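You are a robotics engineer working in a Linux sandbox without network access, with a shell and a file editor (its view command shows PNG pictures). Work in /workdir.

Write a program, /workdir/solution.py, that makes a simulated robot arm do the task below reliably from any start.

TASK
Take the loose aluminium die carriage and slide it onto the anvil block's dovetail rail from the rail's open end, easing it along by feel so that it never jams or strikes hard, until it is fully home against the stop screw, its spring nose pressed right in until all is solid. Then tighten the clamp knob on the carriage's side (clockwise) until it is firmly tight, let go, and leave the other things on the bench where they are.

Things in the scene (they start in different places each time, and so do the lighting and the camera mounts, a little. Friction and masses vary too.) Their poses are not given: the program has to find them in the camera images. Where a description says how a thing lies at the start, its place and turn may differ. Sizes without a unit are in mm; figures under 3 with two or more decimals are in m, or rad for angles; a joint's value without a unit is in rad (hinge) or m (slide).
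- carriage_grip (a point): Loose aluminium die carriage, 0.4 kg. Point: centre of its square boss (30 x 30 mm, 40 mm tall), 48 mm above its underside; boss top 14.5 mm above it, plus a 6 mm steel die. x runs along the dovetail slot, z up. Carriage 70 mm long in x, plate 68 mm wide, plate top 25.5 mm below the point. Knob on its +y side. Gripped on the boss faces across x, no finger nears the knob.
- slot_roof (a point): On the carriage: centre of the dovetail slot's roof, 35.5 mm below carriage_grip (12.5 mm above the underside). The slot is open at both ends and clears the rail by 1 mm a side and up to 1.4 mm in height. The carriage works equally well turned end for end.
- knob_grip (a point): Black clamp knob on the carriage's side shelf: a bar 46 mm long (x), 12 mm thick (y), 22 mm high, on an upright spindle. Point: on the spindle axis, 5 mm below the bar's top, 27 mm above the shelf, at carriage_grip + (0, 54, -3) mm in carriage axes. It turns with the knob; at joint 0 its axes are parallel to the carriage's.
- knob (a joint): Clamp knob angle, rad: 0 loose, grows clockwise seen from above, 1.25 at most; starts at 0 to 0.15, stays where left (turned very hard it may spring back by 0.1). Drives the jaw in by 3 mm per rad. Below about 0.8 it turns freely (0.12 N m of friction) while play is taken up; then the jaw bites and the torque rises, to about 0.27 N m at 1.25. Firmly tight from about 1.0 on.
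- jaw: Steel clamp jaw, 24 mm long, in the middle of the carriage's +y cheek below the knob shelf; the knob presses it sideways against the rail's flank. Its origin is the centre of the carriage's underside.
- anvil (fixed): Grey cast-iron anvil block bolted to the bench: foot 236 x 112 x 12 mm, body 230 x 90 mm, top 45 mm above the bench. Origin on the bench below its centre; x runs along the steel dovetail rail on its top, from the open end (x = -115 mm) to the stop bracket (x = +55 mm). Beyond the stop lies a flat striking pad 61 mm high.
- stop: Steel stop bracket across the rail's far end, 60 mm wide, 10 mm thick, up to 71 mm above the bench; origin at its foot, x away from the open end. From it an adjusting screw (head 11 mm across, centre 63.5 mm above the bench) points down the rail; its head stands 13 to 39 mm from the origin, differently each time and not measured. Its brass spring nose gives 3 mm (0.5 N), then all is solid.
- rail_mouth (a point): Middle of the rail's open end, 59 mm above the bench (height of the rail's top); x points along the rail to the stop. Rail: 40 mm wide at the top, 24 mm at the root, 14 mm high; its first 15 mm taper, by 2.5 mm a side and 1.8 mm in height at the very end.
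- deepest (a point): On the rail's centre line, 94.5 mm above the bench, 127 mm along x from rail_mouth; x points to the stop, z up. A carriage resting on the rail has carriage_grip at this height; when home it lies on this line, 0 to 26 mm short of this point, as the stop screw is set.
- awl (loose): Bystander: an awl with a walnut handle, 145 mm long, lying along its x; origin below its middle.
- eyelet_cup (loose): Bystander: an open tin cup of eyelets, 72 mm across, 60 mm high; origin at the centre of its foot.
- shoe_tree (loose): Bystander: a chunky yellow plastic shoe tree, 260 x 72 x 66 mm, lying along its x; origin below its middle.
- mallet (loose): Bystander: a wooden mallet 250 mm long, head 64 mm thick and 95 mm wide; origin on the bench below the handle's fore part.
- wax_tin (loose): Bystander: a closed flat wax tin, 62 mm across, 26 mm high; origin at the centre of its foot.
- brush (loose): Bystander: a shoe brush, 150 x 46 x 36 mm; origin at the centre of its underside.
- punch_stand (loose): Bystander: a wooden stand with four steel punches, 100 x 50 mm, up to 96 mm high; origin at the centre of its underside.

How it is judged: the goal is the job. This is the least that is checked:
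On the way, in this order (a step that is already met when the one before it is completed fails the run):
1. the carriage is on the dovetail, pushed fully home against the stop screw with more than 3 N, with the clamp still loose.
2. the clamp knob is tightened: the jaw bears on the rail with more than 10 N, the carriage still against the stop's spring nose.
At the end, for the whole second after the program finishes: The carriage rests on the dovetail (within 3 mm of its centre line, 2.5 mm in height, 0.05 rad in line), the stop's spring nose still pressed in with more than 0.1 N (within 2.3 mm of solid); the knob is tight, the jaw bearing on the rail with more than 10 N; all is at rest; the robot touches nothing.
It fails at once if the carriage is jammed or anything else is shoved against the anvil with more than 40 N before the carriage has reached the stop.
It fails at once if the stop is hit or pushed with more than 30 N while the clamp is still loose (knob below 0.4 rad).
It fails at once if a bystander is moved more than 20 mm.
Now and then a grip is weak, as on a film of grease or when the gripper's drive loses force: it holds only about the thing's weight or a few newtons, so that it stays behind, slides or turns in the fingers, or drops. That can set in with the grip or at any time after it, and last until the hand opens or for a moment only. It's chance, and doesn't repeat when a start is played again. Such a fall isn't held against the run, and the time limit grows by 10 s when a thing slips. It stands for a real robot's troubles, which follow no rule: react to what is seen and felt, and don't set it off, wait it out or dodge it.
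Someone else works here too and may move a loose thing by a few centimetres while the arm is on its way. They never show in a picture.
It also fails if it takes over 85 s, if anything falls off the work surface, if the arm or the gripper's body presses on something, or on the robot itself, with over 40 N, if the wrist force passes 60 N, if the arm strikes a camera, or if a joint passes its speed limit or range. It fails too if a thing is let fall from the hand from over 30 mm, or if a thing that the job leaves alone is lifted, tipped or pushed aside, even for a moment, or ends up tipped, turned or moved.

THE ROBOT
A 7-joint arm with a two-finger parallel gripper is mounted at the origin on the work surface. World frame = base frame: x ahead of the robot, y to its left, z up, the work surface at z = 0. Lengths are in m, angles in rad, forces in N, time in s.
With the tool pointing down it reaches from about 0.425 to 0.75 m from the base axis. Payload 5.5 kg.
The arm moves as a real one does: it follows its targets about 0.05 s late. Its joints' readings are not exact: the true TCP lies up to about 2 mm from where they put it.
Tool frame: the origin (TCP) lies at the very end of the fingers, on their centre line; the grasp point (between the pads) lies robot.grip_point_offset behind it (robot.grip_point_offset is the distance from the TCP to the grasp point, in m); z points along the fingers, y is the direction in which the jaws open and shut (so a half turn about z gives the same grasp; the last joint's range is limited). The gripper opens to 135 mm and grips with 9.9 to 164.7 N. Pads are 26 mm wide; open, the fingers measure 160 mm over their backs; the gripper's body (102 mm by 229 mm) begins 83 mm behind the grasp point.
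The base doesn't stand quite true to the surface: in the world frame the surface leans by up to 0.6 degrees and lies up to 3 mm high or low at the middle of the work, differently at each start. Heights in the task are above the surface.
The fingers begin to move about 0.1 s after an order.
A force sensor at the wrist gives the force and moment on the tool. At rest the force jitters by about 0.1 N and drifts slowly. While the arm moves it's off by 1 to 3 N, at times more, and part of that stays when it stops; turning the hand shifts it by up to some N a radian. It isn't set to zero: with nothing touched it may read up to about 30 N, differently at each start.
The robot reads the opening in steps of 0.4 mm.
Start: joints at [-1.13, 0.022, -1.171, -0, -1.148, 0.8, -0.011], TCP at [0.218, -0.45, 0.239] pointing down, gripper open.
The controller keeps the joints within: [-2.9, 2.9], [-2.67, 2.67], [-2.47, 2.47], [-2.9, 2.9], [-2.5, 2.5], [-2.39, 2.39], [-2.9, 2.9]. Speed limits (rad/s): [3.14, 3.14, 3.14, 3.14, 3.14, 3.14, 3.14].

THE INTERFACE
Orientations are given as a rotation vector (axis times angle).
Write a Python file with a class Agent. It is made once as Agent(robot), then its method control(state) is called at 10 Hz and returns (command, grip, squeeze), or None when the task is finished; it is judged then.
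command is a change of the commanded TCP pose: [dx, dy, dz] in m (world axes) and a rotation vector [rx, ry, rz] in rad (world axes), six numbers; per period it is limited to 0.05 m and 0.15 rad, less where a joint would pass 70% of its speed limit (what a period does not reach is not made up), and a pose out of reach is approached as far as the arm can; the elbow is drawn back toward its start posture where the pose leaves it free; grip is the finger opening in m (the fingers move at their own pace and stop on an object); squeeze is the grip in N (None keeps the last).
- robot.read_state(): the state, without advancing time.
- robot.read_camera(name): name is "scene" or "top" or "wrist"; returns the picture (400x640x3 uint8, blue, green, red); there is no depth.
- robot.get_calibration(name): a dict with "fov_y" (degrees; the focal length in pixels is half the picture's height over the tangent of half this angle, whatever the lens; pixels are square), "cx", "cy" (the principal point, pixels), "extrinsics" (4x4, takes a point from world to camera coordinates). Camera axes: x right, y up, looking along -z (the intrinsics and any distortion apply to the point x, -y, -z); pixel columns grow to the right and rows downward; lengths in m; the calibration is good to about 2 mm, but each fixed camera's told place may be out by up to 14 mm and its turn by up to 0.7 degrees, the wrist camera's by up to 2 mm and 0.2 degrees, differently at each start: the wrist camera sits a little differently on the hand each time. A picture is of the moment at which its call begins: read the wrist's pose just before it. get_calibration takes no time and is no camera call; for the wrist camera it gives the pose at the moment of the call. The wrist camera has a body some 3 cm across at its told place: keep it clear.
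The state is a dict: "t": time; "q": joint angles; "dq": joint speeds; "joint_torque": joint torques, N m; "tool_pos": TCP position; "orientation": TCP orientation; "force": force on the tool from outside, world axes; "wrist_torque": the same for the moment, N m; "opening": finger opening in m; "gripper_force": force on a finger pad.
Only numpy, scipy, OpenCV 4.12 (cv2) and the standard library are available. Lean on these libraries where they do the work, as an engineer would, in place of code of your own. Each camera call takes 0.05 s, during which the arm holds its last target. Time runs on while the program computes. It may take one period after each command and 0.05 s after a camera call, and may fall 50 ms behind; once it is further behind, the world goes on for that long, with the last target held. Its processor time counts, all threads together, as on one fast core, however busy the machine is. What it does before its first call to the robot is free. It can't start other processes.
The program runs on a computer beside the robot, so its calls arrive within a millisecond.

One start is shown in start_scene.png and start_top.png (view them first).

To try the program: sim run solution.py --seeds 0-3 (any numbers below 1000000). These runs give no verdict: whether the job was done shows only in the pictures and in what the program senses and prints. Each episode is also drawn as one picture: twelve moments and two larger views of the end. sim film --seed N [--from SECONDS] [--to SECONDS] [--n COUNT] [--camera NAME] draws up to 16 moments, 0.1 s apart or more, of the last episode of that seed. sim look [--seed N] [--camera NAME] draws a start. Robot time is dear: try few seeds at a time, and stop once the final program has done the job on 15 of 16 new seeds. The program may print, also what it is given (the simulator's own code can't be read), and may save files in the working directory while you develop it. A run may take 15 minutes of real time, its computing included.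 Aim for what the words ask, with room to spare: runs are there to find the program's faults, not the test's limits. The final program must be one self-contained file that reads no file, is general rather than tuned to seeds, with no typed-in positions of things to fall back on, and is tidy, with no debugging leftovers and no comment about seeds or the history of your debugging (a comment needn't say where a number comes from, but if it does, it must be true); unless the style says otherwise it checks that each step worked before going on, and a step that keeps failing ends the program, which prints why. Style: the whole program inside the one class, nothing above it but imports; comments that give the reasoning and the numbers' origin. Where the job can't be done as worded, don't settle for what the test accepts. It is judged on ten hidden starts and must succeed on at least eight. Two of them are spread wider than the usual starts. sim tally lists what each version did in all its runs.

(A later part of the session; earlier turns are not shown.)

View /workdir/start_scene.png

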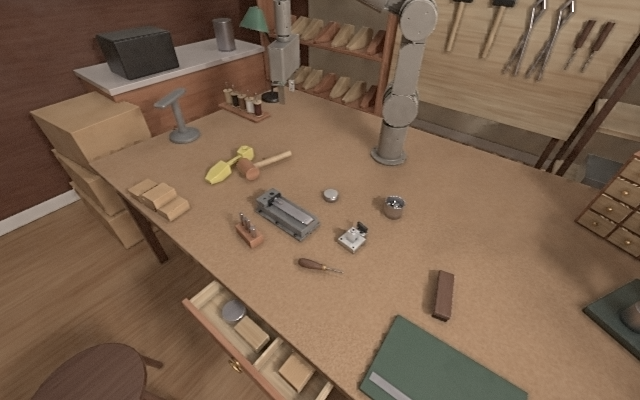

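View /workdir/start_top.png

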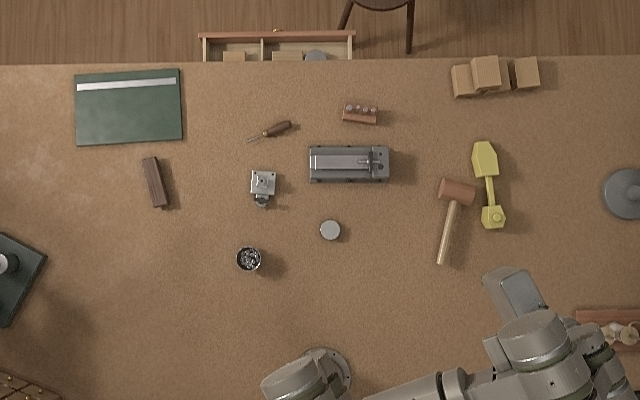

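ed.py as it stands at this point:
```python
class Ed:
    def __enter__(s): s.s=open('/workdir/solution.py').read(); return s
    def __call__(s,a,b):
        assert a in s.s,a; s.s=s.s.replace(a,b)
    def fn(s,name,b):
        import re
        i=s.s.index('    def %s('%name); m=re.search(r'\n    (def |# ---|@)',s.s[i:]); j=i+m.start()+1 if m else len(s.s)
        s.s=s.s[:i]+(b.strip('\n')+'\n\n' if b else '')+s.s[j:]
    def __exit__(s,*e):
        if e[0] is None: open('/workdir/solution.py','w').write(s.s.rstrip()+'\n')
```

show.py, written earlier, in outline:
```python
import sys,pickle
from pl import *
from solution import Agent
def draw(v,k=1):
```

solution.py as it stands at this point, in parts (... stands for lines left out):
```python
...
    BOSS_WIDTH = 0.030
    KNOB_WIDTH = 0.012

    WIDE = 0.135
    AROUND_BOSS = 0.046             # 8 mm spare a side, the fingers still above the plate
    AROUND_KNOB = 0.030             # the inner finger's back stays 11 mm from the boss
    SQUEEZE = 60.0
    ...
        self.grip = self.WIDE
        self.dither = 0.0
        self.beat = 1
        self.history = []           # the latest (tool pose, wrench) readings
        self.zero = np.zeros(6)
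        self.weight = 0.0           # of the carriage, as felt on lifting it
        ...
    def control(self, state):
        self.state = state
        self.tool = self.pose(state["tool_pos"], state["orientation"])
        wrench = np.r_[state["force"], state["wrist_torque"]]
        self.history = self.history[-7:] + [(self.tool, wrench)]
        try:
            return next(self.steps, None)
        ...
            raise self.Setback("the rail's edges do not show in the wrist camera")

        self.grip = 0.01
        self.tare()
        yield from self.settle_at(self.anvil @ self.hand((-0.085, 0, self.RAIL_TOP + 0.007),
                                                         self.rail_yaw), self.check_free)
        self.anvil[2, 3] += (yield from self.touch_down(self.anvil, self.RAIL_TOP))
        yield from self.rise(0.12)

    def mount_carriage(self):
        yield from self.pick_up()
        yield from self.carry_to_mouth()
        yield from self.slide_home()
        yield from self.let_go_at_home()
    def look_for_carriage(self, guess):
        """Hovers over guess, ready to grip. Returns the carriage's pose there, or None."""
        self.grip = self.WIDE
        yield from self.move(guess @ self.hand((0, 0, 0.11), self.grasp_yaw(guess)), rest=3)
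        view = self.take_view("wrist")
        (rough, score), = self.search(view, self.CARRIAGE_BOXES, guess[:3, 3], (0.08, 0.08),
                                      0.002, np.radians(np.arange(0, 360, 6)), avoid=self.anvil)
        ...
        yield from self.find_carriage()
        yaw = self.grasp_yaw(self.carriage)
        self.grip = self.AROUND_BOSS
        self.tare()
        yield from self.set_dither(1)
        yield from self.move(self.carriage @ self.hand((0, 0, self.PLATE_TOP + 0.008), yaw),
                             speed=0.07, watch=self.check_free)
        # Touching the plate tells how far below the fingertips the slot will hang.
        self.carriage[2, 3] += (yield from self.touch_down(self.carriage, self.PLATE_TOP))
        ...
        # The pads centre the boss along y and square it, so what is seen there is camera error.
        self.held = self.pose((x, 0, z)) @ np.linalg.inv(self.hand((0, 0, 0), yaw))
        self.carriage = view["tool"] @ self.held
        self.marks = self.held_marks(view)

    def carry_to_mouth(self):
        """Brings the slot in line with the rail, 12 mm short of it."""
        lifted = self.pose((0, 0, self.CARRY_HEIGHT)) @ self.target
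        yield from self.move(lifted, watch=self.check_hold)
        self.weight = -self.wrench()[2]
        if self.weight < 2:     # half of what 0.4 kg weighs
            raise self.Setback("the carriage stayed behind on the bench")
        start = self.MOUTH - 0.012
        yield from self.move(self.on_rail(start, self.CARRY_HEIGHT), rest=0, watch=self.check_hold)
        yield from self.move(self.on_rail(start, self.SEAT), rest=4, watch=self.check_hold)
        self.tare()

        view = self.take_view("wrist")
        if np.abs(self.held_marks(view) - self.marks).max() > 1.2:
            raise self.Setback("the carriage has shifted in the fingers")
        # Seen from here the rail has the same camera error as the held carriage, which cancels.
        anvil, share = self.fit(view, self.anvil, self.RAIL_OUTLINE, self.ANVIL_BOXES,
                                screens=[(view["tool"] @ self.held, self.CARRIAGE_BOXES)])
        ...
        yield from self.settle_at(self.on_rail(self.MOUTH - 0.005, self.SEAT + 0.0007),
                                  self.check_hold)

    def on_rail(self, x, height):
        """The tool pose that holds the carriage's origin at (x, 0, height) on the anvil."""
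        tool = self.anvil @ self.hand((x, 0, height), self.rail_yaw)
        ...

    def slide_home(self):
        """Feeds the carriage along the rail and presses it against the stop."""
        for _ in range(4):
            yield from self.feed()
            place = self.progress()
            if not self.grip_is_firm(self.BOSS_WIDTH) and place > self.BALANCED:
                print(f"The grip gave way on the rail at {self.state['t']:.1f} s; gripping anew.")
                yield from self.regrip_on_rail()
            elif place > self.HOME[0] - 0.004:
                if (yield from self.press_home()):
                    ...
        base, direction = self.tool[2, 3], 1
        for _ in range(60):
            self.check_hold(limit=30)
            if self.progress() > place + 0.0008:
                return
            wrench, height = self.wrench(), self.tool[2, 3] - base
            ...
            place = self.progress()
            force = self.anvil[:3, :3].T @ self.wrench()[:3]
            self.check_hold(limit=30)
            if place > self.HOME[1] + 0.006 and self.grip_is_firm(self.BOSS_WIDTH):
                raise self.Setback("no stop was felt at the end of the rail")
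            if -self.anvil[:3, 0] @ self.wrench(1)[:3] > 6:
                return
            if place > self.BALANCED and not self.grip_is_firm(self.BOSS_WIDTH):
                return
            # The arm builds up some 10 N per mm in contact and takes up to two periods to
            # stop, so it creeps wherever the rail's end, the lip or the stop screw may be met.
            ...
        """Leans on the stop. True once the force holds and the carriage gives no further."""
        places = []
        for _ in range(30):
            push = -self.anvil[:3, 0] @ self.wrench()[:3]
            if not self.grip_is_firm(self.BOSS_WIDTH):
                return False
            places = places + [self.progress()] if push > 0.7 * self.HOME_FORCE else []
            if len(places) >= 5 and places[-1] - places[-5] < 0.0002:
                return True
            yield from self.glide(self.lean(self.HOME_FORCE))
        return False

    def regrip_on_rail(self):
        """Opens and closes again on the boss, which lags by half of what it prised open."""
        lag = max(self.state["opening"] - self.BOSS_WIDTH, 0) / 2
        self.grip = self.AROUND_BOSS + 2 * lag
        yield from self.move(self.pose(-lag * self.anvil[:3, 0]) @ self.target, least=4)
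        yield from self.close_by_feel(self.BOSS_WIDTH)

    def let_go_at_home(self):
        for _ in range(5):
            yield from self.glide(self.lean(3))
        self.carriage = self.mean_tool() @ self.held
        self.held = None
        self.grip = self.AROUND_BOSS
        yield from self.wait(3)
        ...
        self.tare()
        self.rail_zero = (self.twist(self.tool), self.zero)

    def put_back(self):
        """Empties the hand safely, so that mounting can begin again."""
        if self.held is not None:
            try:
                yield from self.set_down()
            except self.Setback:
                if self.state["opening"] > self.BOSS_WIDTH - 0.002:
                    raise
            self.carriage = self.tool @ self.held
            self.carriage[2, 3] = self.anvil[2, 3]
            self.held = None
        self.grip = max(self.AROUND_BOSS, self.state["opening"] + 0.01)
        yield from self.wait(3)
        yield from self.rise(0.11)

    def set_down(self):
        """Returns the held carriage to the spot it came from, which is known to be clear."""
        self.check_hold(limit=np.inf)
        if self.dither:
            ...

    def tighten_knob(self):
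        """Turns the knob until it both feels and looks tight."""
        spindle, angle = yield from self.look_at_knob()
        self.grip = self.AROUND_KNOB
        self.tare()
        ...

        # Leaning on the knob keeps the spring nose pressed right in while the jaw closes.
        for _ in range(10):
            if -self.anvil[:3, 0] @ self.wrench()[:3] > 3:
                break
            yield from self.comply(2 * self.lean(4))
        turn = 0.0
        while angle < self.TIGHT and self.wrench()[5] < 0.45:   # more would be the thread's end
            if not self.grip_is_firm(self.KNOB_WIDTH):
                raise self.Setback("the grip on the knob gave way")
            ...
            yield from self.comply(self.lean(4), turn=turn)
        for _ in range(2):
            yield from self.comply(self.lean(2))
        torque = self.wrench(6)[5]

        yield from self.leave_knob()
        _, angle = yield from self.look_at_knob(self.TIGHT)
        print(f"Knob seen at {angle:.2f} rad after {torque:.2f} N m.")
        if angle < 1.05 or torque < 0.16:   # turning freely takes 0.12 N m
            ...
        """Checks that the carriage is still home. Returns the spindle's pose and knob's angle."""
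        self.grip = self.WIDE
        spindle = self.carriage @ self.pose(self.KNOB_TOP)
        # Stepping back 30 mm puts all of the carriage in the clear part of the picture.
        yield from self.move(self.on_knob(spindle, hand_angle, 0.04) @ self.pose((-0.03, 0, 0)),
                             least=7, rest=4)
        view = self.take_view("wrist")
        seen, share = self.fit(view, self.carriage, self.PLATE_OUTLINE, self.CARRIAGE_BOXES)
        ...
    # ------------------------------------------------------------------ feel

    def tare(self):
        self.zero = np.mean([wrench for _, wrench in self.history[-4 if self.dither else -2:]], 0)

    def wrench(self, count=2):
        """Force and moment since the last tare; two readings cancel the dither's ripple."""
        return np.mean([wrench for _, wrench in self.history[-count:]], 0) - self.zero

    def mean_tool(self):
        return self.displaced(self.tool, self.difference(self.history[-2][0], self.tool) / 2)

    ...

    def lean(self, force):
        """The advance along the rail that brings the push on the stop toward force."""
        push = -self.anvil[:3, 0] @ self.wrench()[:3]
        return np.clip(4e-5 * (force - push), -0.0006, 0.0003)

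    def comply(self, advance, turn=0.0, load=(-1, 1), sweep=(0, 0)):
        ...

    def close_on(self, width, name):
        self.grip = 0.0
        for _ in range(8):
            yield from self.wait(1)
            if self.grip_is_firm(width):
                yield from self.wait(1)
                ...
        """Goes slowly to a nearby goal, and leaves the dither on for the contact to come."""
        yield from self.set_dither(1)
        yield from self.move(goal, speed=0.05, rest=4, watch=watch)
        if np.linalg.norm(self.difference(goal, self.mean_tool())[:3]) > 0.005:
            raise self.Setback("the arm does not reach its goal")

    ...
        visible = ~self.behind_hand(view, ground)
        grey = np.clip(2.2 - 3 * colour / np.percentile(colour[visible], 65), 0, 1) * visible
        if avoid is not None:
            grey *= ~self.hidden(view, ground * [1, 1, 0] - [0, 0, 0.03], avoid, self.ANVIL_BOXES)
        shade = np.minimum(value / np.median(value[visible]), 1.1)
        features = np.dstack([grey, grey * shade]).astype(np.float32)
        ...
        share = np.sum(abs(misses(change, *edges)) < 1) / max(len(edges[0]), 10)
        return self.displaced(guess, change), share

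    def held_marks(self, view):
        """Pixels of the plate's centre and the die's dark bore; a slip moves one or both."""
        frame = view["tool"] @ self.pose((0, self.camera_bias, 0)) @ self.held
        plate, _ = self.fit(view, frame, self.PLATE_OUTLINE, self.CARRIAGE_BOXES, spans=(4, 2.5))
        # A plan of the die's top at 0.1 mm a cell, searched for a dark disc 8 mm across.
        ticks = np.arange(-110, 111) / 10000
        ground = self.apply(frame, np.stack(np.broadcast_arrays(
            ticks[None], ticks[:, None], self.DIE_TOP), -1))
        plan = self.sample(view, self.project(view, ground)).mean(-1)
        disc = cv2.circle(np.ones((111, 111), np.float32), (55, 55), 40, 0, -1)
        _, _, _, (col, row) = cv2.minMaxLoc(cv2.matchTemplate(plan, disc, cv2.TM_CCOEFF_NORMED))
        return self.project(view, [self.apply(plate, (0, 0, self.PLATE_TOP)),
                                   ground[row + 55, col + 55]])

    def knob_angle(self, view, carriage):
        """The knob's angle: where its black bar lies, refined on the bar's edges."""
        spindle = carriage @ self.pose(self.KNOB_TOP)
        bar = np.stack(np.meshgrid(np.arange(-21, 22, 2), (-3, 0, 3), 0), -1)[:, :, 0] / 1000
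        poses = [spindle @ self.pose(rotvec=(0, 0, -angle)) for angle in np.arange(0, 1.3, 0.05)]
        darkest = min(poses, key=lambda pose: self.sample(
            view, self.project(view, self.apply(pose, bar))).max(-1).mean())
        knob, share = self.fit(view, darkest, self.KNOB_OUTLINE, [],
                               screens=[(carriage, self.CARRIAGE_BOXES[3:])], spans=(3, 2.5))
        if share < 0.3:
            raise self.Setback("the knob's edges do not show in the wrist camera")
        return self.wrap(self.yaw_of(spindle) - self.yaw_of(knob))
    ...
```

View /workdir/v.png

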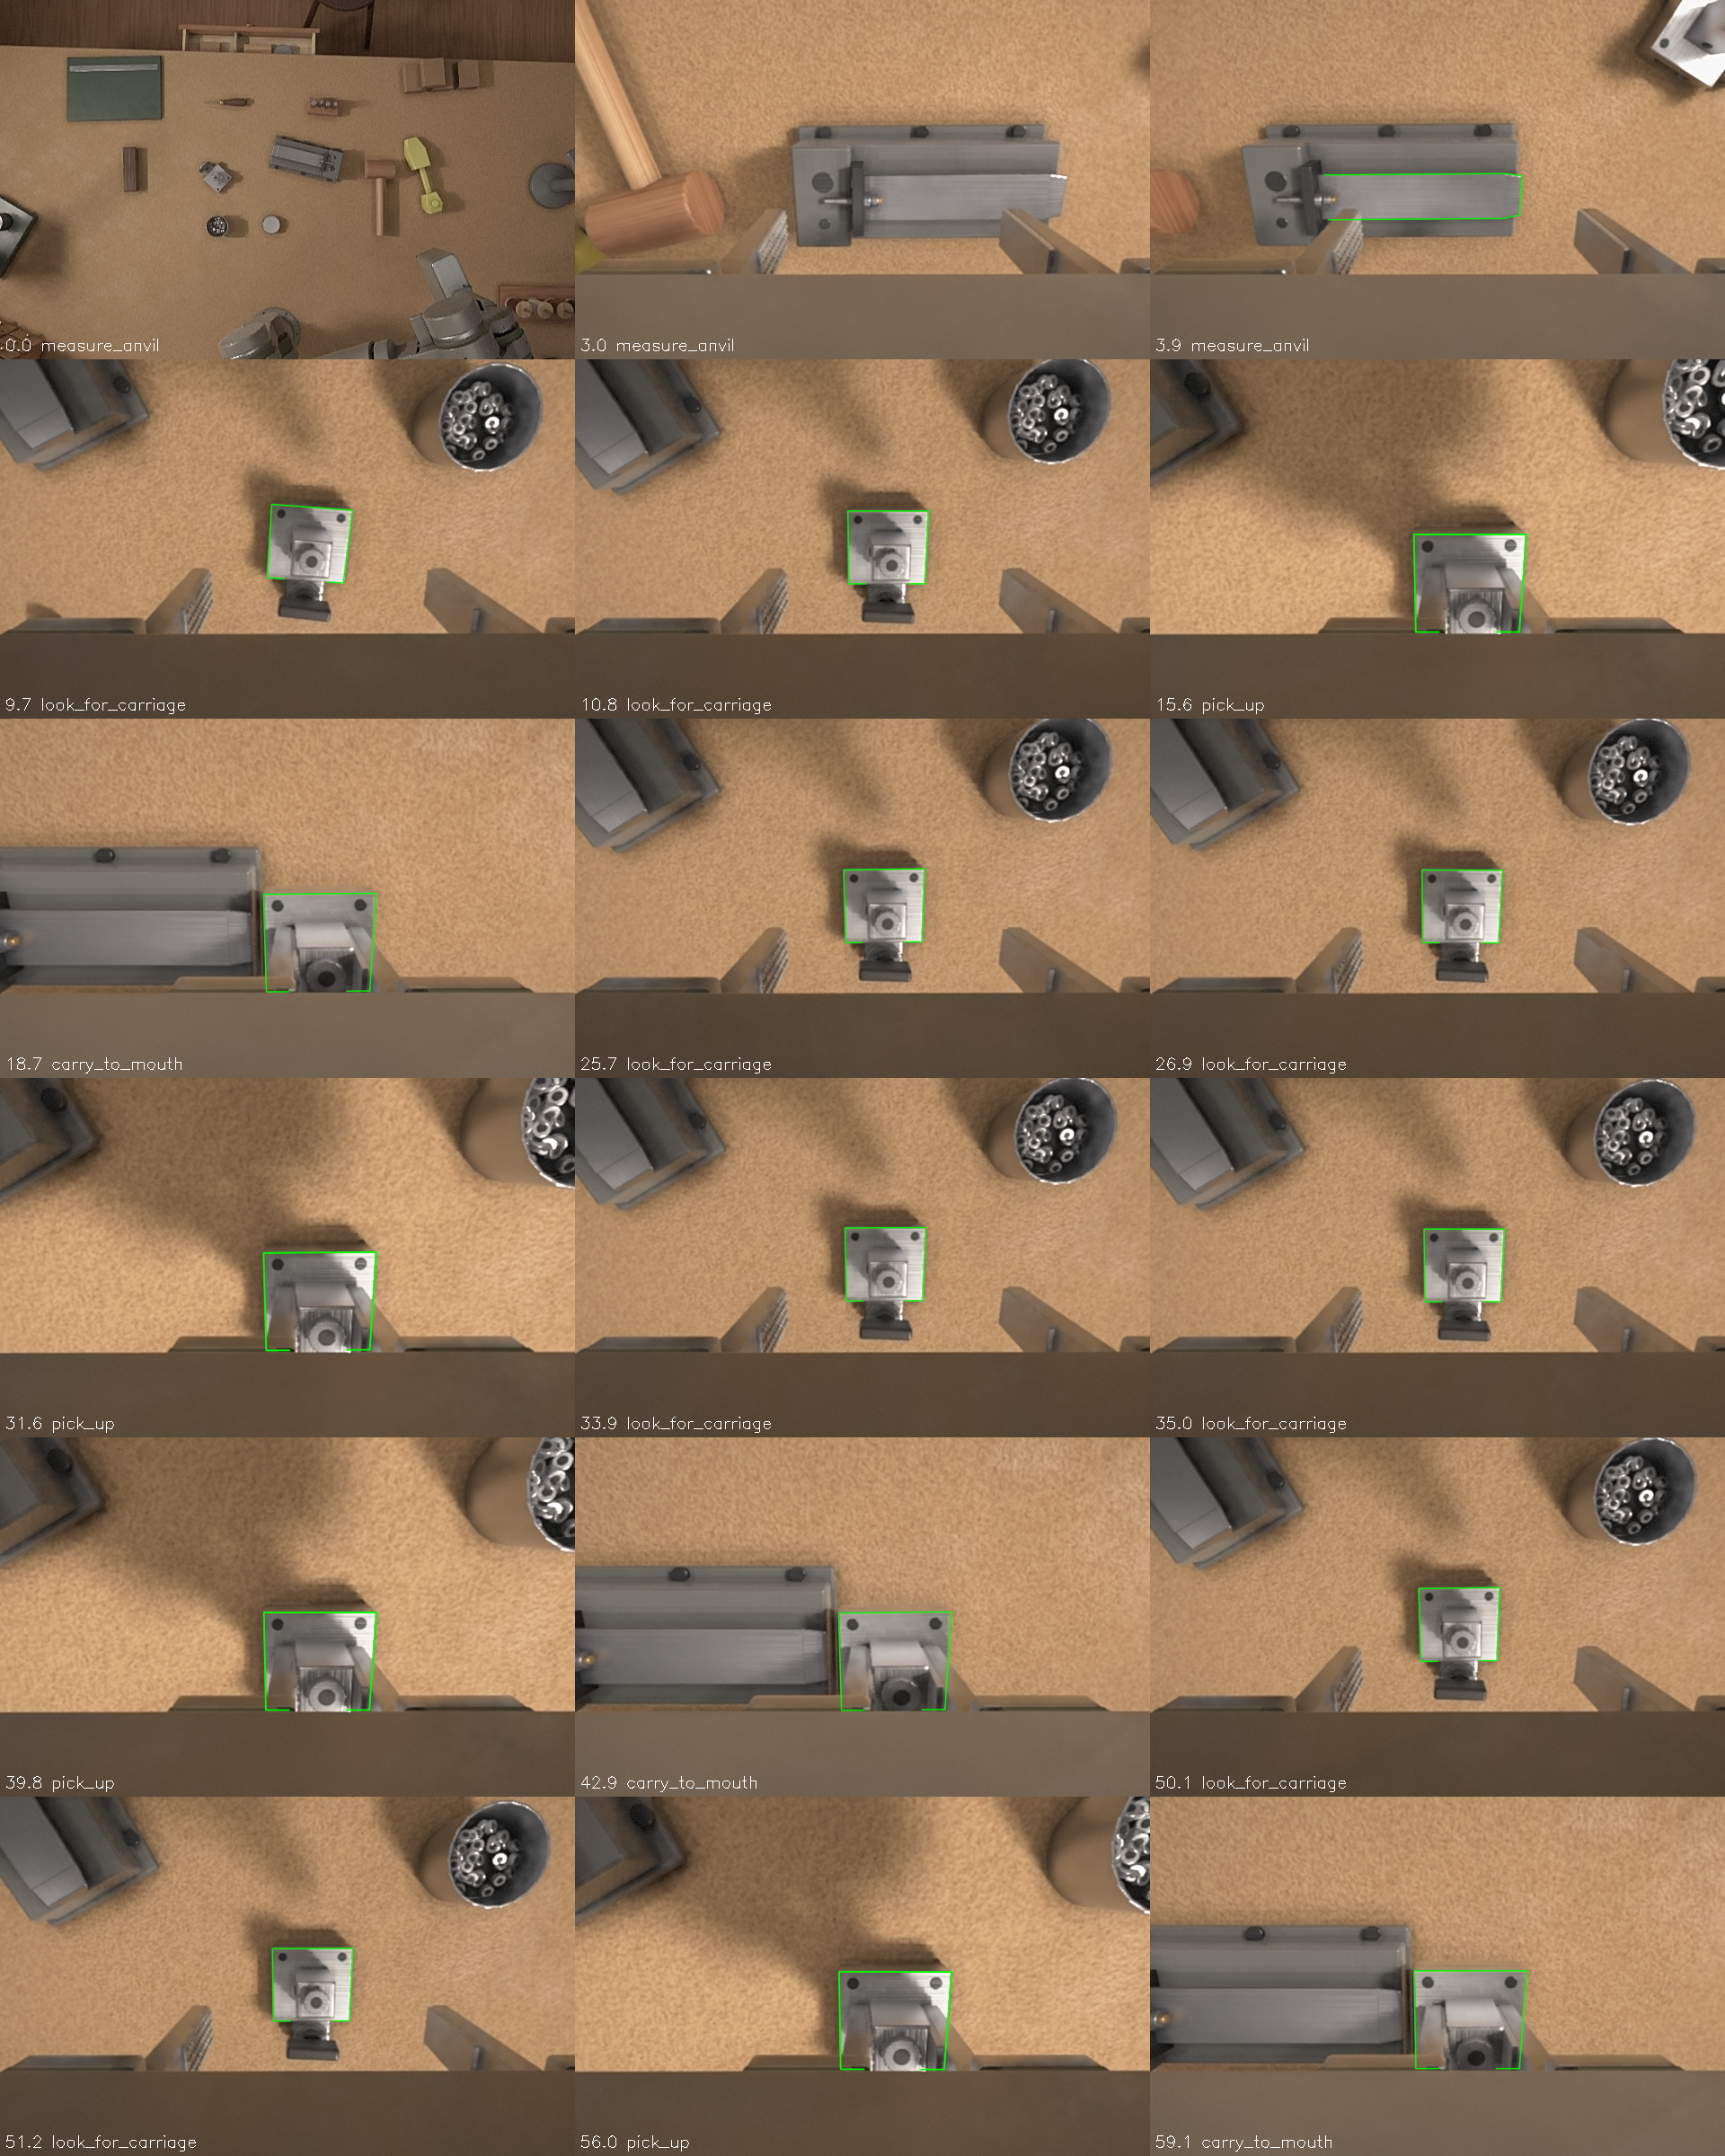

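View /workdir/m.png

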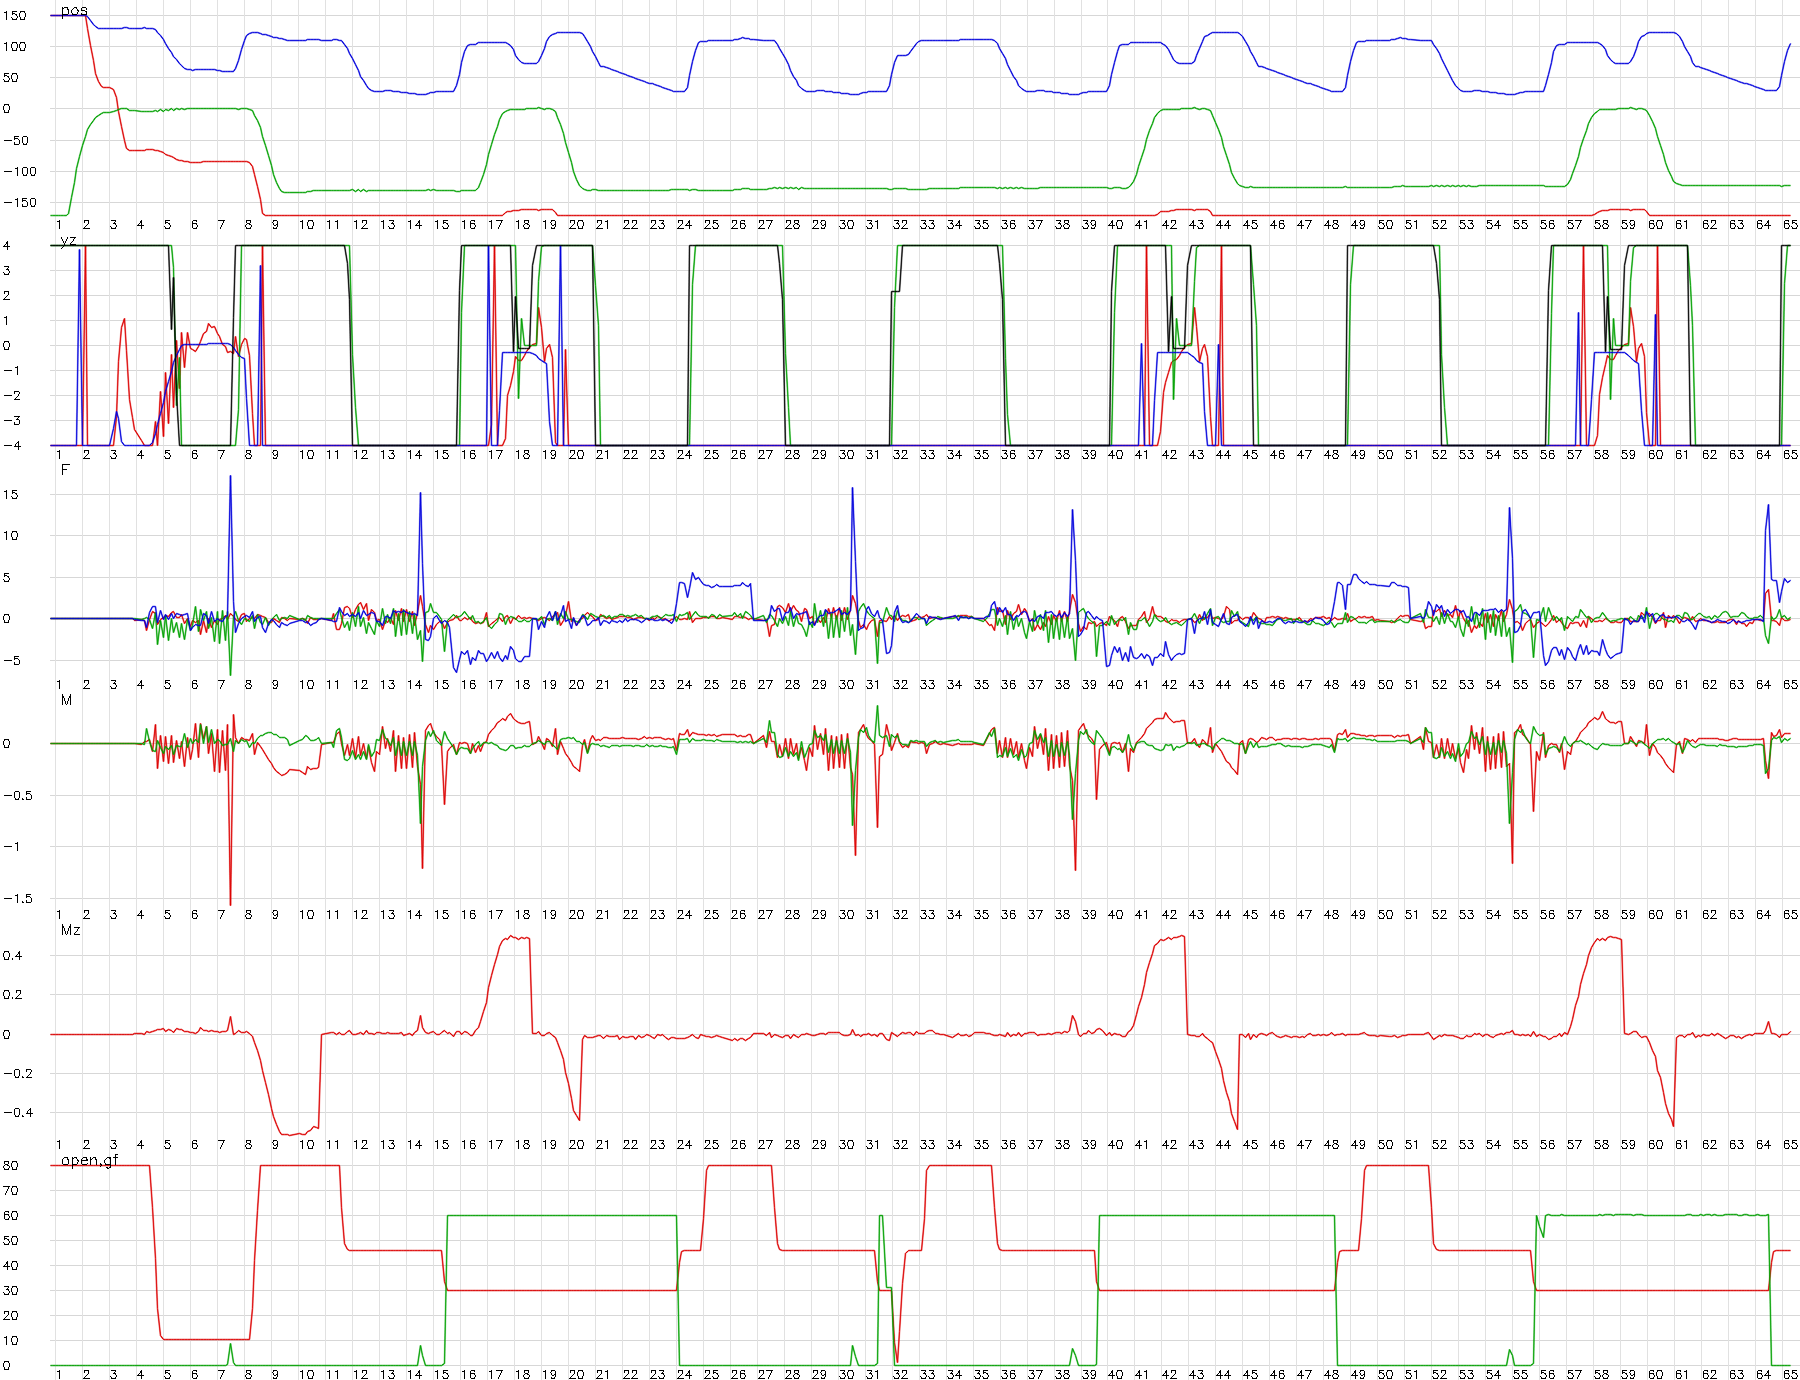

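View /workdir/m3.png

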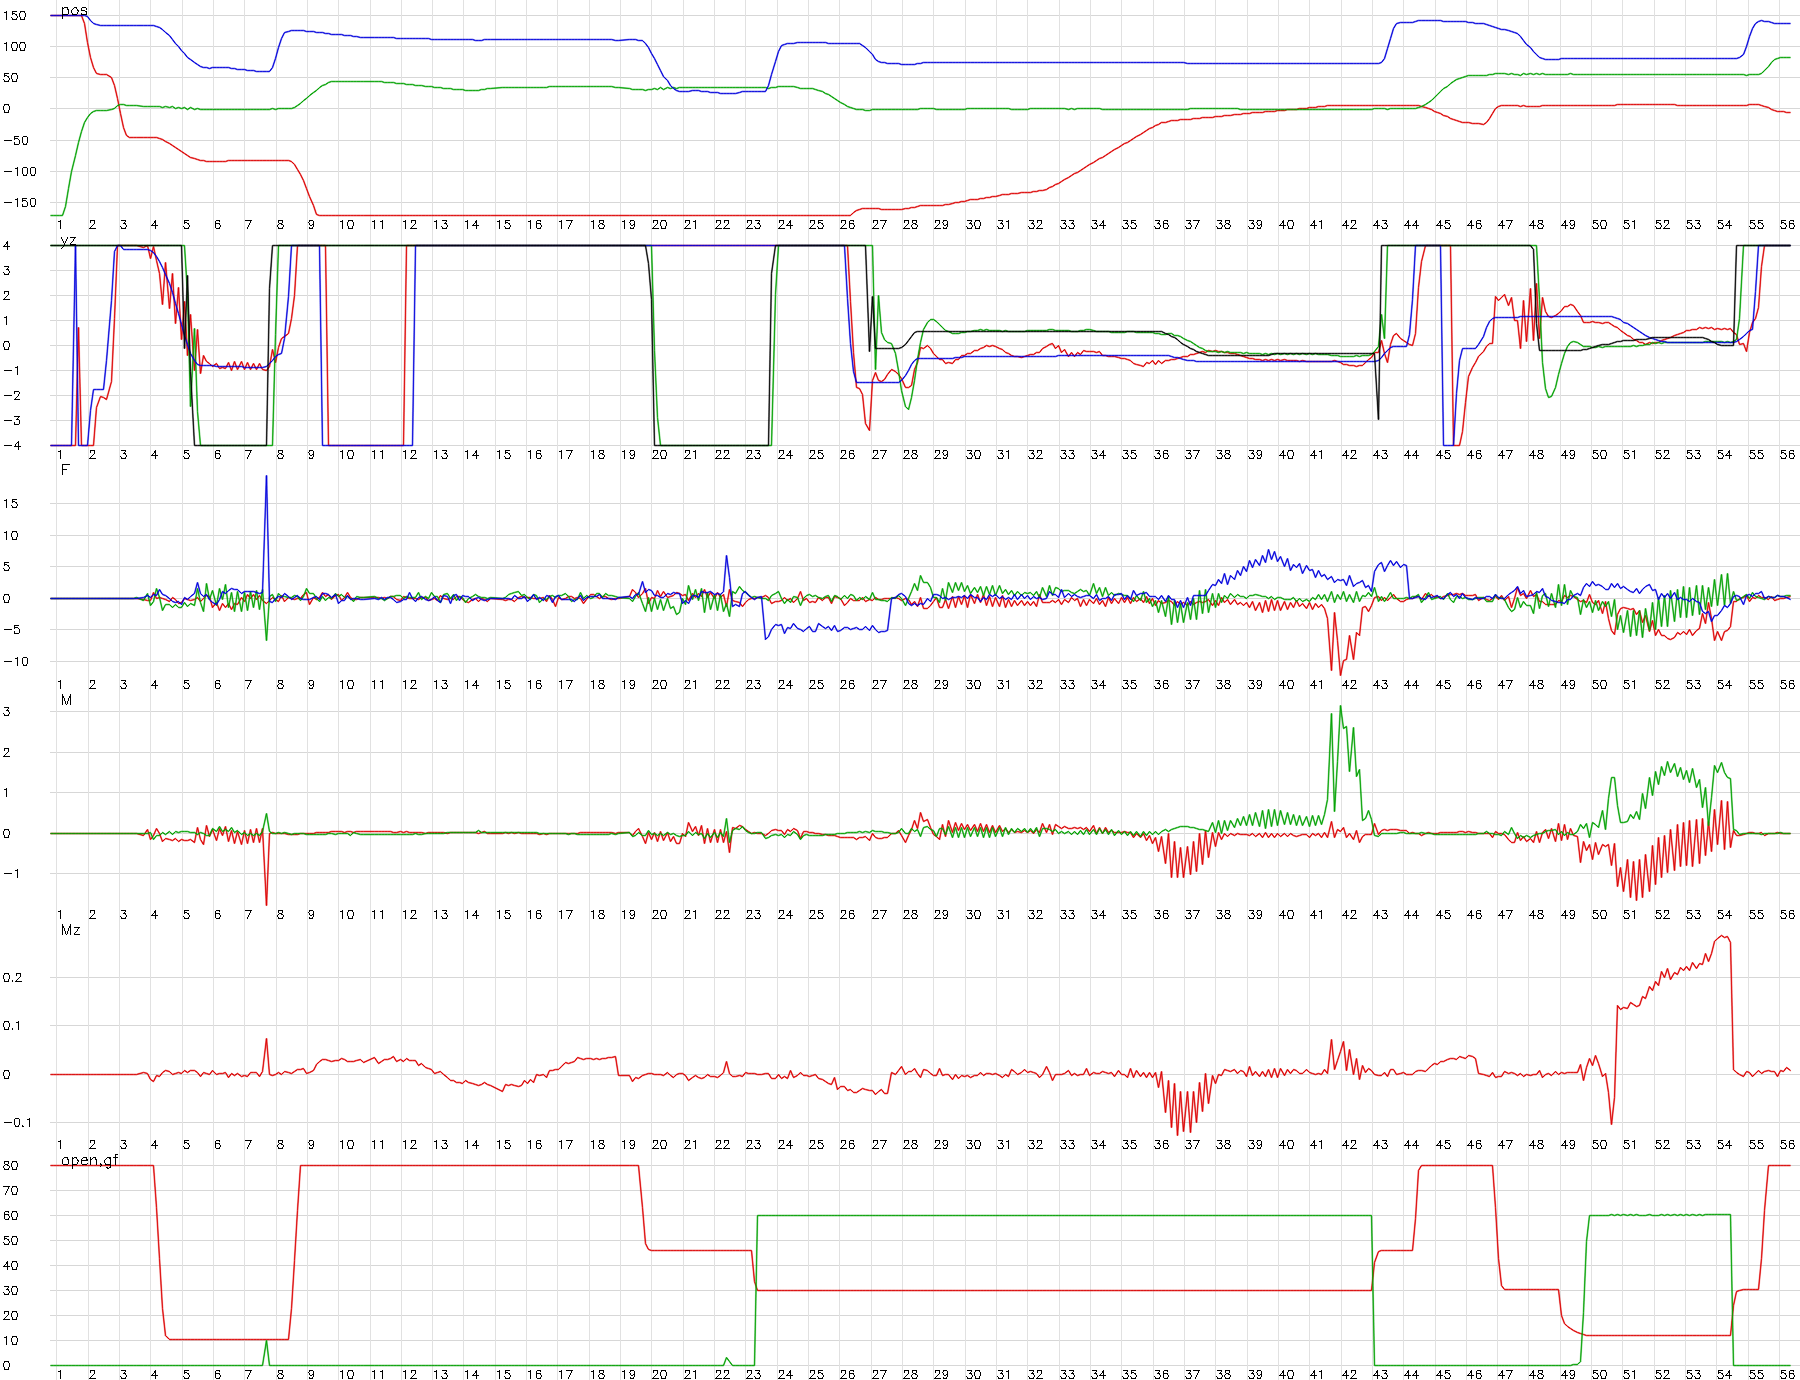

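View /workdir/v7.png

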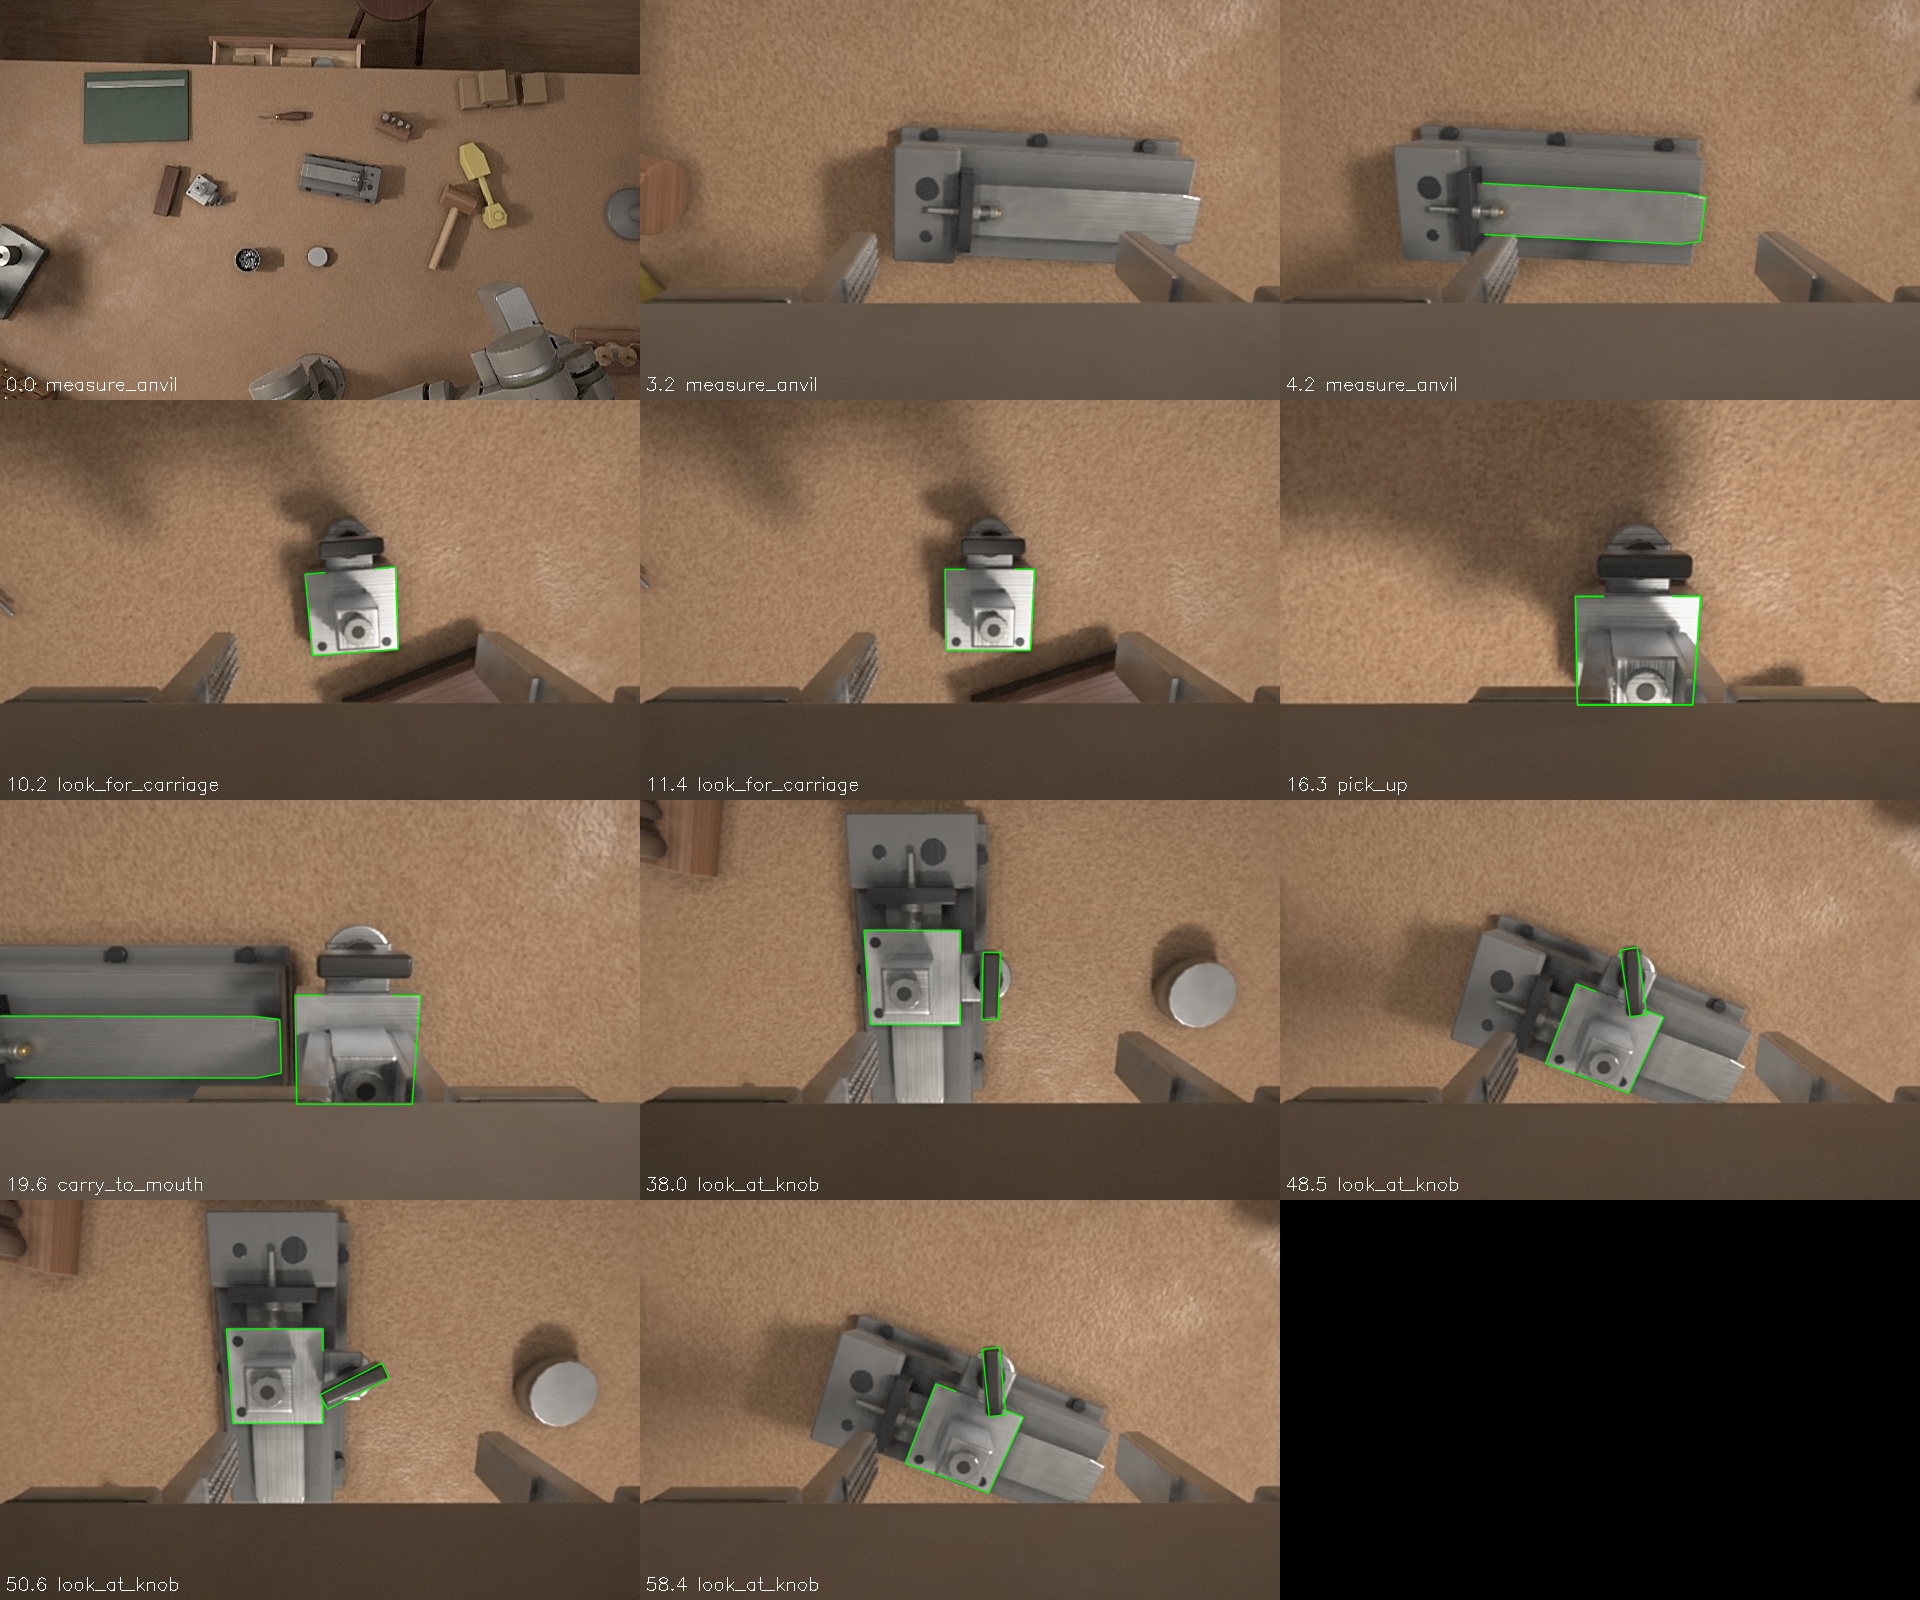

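```bash
cd /workdir; python3 - <<'E'
from ed import *
with Ed() as e:
    e.fn('held_marks','''
    def held_marks(self, view):
        """Pixels of the plate's centre and the die's dark bore; a slip moves one or both."""
        frame = view["tool"] @ self.pose((0, self.camera_bias, 0)) @ self.held
        plate, _ = self.fit(view, frame, self.PLATE_OUTLINE, self.CARRIAGE_BOXES)
        # In a plan of the die's top, 0.1 mm a cell, the bore is a ring 8 mm across on which
        # brightness rises outward. Only the slope's direction counts, as the light changes.
        ticks = np.arange(-100, 101) / 10000
        ground = self.apply(frame, np.stack(np.broadcast_arrays(
            ticks[None], ticks[:, None], self.DIE_TOP), -1))
        plan = cv2.GaussianBlur(self.sample(view, self.project(view, ground)).mean(-1), (0, 0), 2)
        slope = np.dstack(np.gradient(plan))
        slope /= np.linalg.norm(slope, axis=-1, keepdims=True) + 1.5
        spokes = np.dstack(np.mgrid[-50:51, -50:51])
        ring = spokes * np.exp(-((np.linalg.norm(spokes, axis=-1, keepdims=True) - 40) / 3) ** 2)
        _, _, _, (col, row) = cv2.minMaxLoc(
            cv2.matchTemplate(slope, ring.astype(np.float32), cv2.TM_CCORR))
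        return self.project(view, [self.apply(plate, (0, 0, self.PLATE_TOP)),
                                   ground[row + 50, col + 50]])
''')
    e('''        knob, share = self.fit(view, darkest, self.KNOB_OUTLINE, [],
                               screens=[(carriage, self.CARRIAGE_BOXES[3:])], spans=(3, 2.5))
''','''        fits = [self.fit(view, darkest @ self.pose(rotvec=(0, 0, turn)), self.KNOB_OUTLINE, [],
                         screens=[(carriage, self.CARRIAGE_BOXES[3:])], spans=(3, 2.5))
                for turn in np.linspace(-0.21, 0.21, 7)]
        knob, share = max(fits, key=lambda fit: fit[1])
''')
    e('''            grey *= ~self.hidden(view, ground * [1, 1, 0] - [0, 0, 0.03], avoid, self.ANVIL_BOXES)''','''            beyond = ground + 0.2 * (ground - view["eye"])
            grey *= ~self.hidden(view, beyond, avoid, self.ANVIL_BOXES)''')
    e('''        yield from self.move(guess @ self.hand((0, 0, 0.11), self.grasp_yaw(guess)), rest=3)
''','''        hover = guess @ self.hand((0, 0, 0.12), self.grasp_yaw(guess))
        yield from self.move(hover @ self.pose(self.STEP_BACK), least=4, rest=3)
''')
    e('''        # Stepping back 30 mm puts all of the carriage in the clear part of the picture.
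        yield from self.move(self.on_knob(spindle, hand_angle, 0.04) @ self.pose((-0.03, 0, 0)),
                             least=7, rest=4)''','''        yield from self.move(self.on_knob(spindle, hand_angle, 0.04) @ self.pose(self.STEP_BACK),
                             least=7, rest=4)''')
    e("    WIDE = 0.135\n","    STEP_BACK = (-0.03, 0, 0)       # tool axes: shows what is under the fingers clear of the hand\n    WIDE = 0.135\n")
    e('''        self.tare()
        yield from self.set_dither(1)
        yield from self.move(self.carriage @ self.hand((0, 0, self.PLATE_TOP + 0.008), yaw),
''','''        self.tare()
        yield from self.move(self.carriage @ self.hand((0, 0, self.DIE_TOP + 0.015), yaw), rest=0)
        yield from self.set_dither(1)
        yield from self.move(self.carriage @ self.hand((0, 0, self.PLATE_TOP + 0.008), yaw),
''')
    e('''        if self.weight < 2:     # half of what 0.4 kg weighs
            raise self.Setback("the carriage stayed behind on the bench")
''','''        self.check_seating(self.take_view("wrist"))
''')
    e("self.weight = -self.wrench()[2]","self.weight = np.clip(-self.wrench()[2], 3, 6)     # 0.4 kg, give or take")
    e('''        if np.abs(self.held_marks(view) - self.marks).max() > 1.2:
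            raise self.Setback("the carriage has shifted in the fingers")
''','''        self.check_seating(view)
''')
    e('''    def on_rail(''','''    def check_seating(self, view):
        if not self.grip_is_firm(self.BOSS_WIDTH):
            raise self.Setback("the grip on the carriage has gone weak")
        # 2.5 pixels are some 2 mm of sliding or 2 degrees of turning; less can be felt out.
        if np.abs(self.held_marks(view) - self.marks).max() > 2.5:
            raise self.Setback("the carriage has shifted in the fingers")

    def on_rail(''')
    e.fn('progress','''
    def lag(self):
        """How far the boss trails the hand after prising weak fingers apart."""
        return max(self.state["opening"] - self.BOSS_WIDTH - 0.0004, 0) / 2

    def progress(self):
        """Where along the rail the held carriage is."""
        return (np.linalg.inv(self.anvil) @ self.tool @ self.held)[0, 3] - self.lag()

    def must_regrip(self):
        """The grip is weak, and the rail can hold the carriage or is already holding it back."""
        return (not self.grip_is_firm(self.BOSS_WIDTH)
                and (self.progress() > self.BALANCED or self.lag() > 0.002))
''')
    e("if not self.grip_is_firm(self.BOSS_WIDTH) and place > self.BALANCED:","if self.must_regrip():")
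    e('''            if -self.anvil[:3, 0] @ self.wrench(1)[:3] > 6:
                return
            if place > self.BALANCED and not self.grip_is_firm(self.BOSS_WIDTH):
''','''            if self.push(1) > 6 or self.must_regrip():
''')
    e(" + 0.006 and self.grip_is_firm(self.BOSS_WIDTH):"," + 0.006:")
    e("if self.progress() > place + 0.0008:","if self.progress() > place + 0.0008 or self.must_regrip():")
    e("        for _ in range(4):\n            yield from self.feed()","        for _ in range(8):\n            yield from self.feed()")
    e('''            push = -self.anvil[:3, 0] @ self.wrench()[:3]
''','');e("if push > 0.7","if self.push() > 0.7")
    e('''        push = -self.anvil[:3, 0] @ self.wrench()[:3]
''','');e("(force - push)","(force - self.push())")
    e("if -self.anvil[:3, 0] @ self.wrench()[:3] > 3:","if self.push() > 3:")
    e('''    def mean_tool(''','''    def push(self, count=2):
        """How hard the hand pushes along the rail, toward the stop."""
        return -self.anvil[:3, 0] @ self.wrench(count)[:3]

    def mean_tool(''')
    e.fn('regrip_on_rail','''
    def regrip_on_rail(self):
        """Opens, centres the hand on the boss and closes again."""
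        self.grip = self.AROUND_BOSS + 2 * self.lag()
        yield from self.move(self.pose(-self.lag() * self.anvil[:3, 0]) @ self.tool, least=4)
        self.zero[2] += self.weight     # which the rail bears meanwhile
        yield from self.close_by_feel(self.BOSS_WIDTH)
        self.zero[2] -= self.weight
''')
    e('''        self.carriage = self.mean_tool() @ self.held
''','''        self.carriage = self.on_rail(self.progress(), self.SEAT) @ self.held
''')
    e("self.mean_tool())[:3]","self.tool)[:3]");e.fn('mean_tool','')
    e("self.history[-4 if self.dither else -2:]","self.history[-2:]")
    e("[wrench for _, wrench in self.history[-2:]]","self.history[-2:]")
    e("[wrench for _, wrench in self.history[-count:]]","self.history[-count:]")
    e('''        wrench = np.r_[state["force"], state["wrist_torque"]]
        self.history = self.history[-7:] + [(self.tool, wrench)]''','''        self.history = self.history[-3:] + [np.r_[state["force"], state["wrist_torque"]]]''')
    e("the latest (tool pose, wrench) readings","the latest readings of force and moment")
    e.fn('put_back','''
    def put_back(self):
        """Empties the hand safely, so that mounting can begin again."""
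        if self.held is not None:
            yield from self.wait(3)     # time for the fingers to meet, if they are empty
            try:
                yield from self.set_down()
            except self.Setback:
                if self.holds_something():
                    raise
            x, y, _ = self.tool[:3, 3]
            self.carriage = self.pose((x, y, 0), (0, 0, self.yaw_of(self.tool @ self.held)))
            self.held = None
        self.grip = max(self.AROUND_BOSS, self.state["opening"] + 0.01)
        yield from self.wait(3)
        yield from self.rise(0.12)
''')
    e.fn('check_hold','''
    def holds_something(self):
        return self.state["opening"] > 0.005

    def check_hold(self, limit=20):
        if not self.holds_something():
            raise self.Setback("the carriage slipped out of the fingers")
        self.check_free(limit)
''')
    e("self.wrench()[5] < 0.45:   # more would be the thread's end","self.wrench()[5] < 0.6:    # twice what it should take")
    e('''        torque = self.wrench(6)[5]

        yield from self.leave_knob()
''','''        # The drop in the moment on letting go is free of the sensor's shifting zero.
        torque = self.wrench(4)[5]
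        yield from self.leave_knob()
        torque -= self.wrench(4)[5]
''')
E
cat > to.py <<'E'
from show import *
import glob
np.set_printoptions(precision=2,suppress=True)
for f in sorted(glob.glob('d/s*.pkl')):
    L,V,N=pickle.load(open(f,'rb'));print(f,end=' ')
    for v in V:
        v['image']=v['image'].astype(np.float32)
        if v['by']=='pick_up':p=v
        if v['by']=='carry_to_mouth':
            a.held=v['held'];a.camera_bias=v['bias'];print((a.held_marks(v)-a.held_marks(p)).ravel(),end=' ')
        if v['by']=='look_at_knob':print('%.2f'%a.knob_angle(v,v['fits'][0][0]),end=' ')
    print()
E
python3 to.py
```

```text
d/s1.pkl [0.08 0.1  0.23 0.  ] 0.08 1.15 
d/s10.pkl [ 0.05  0.03 -0.02  0.4 ] [ 0.04  0.01 -0.01  0.2 ] [ 0.17 -1.03 -0.27  1.58] 
d/s2.pkl [ 0.17  0.7   0.22 -0.01] 0.09 1.14 
d/s3.pkl [-0.6   0.55 -0.01  0.4 ] 0.11 1.15 
d/s4.pkl [-0.12 -0.23 -0.01  0.39] 0.10 1.15 
d/s5.pkl [-0.28 -0.19 -0.22 -0.01] 0.05 1.15 
d/s6.pkl [-0.1   0.46 -0.21 -0.  ] 0.04 1.15 
d/s7.pkl [-0.54 -0.71  0.44  0.2 ] 0.01 1.14 1.16 1.15 
d/s8.pkl [-0.7  -0.18 -0.22  0.19] 0.11 1.15 
d/s9.pkl [-1.05  0.53 -0.21  0.  ] 0.14 1.15
```

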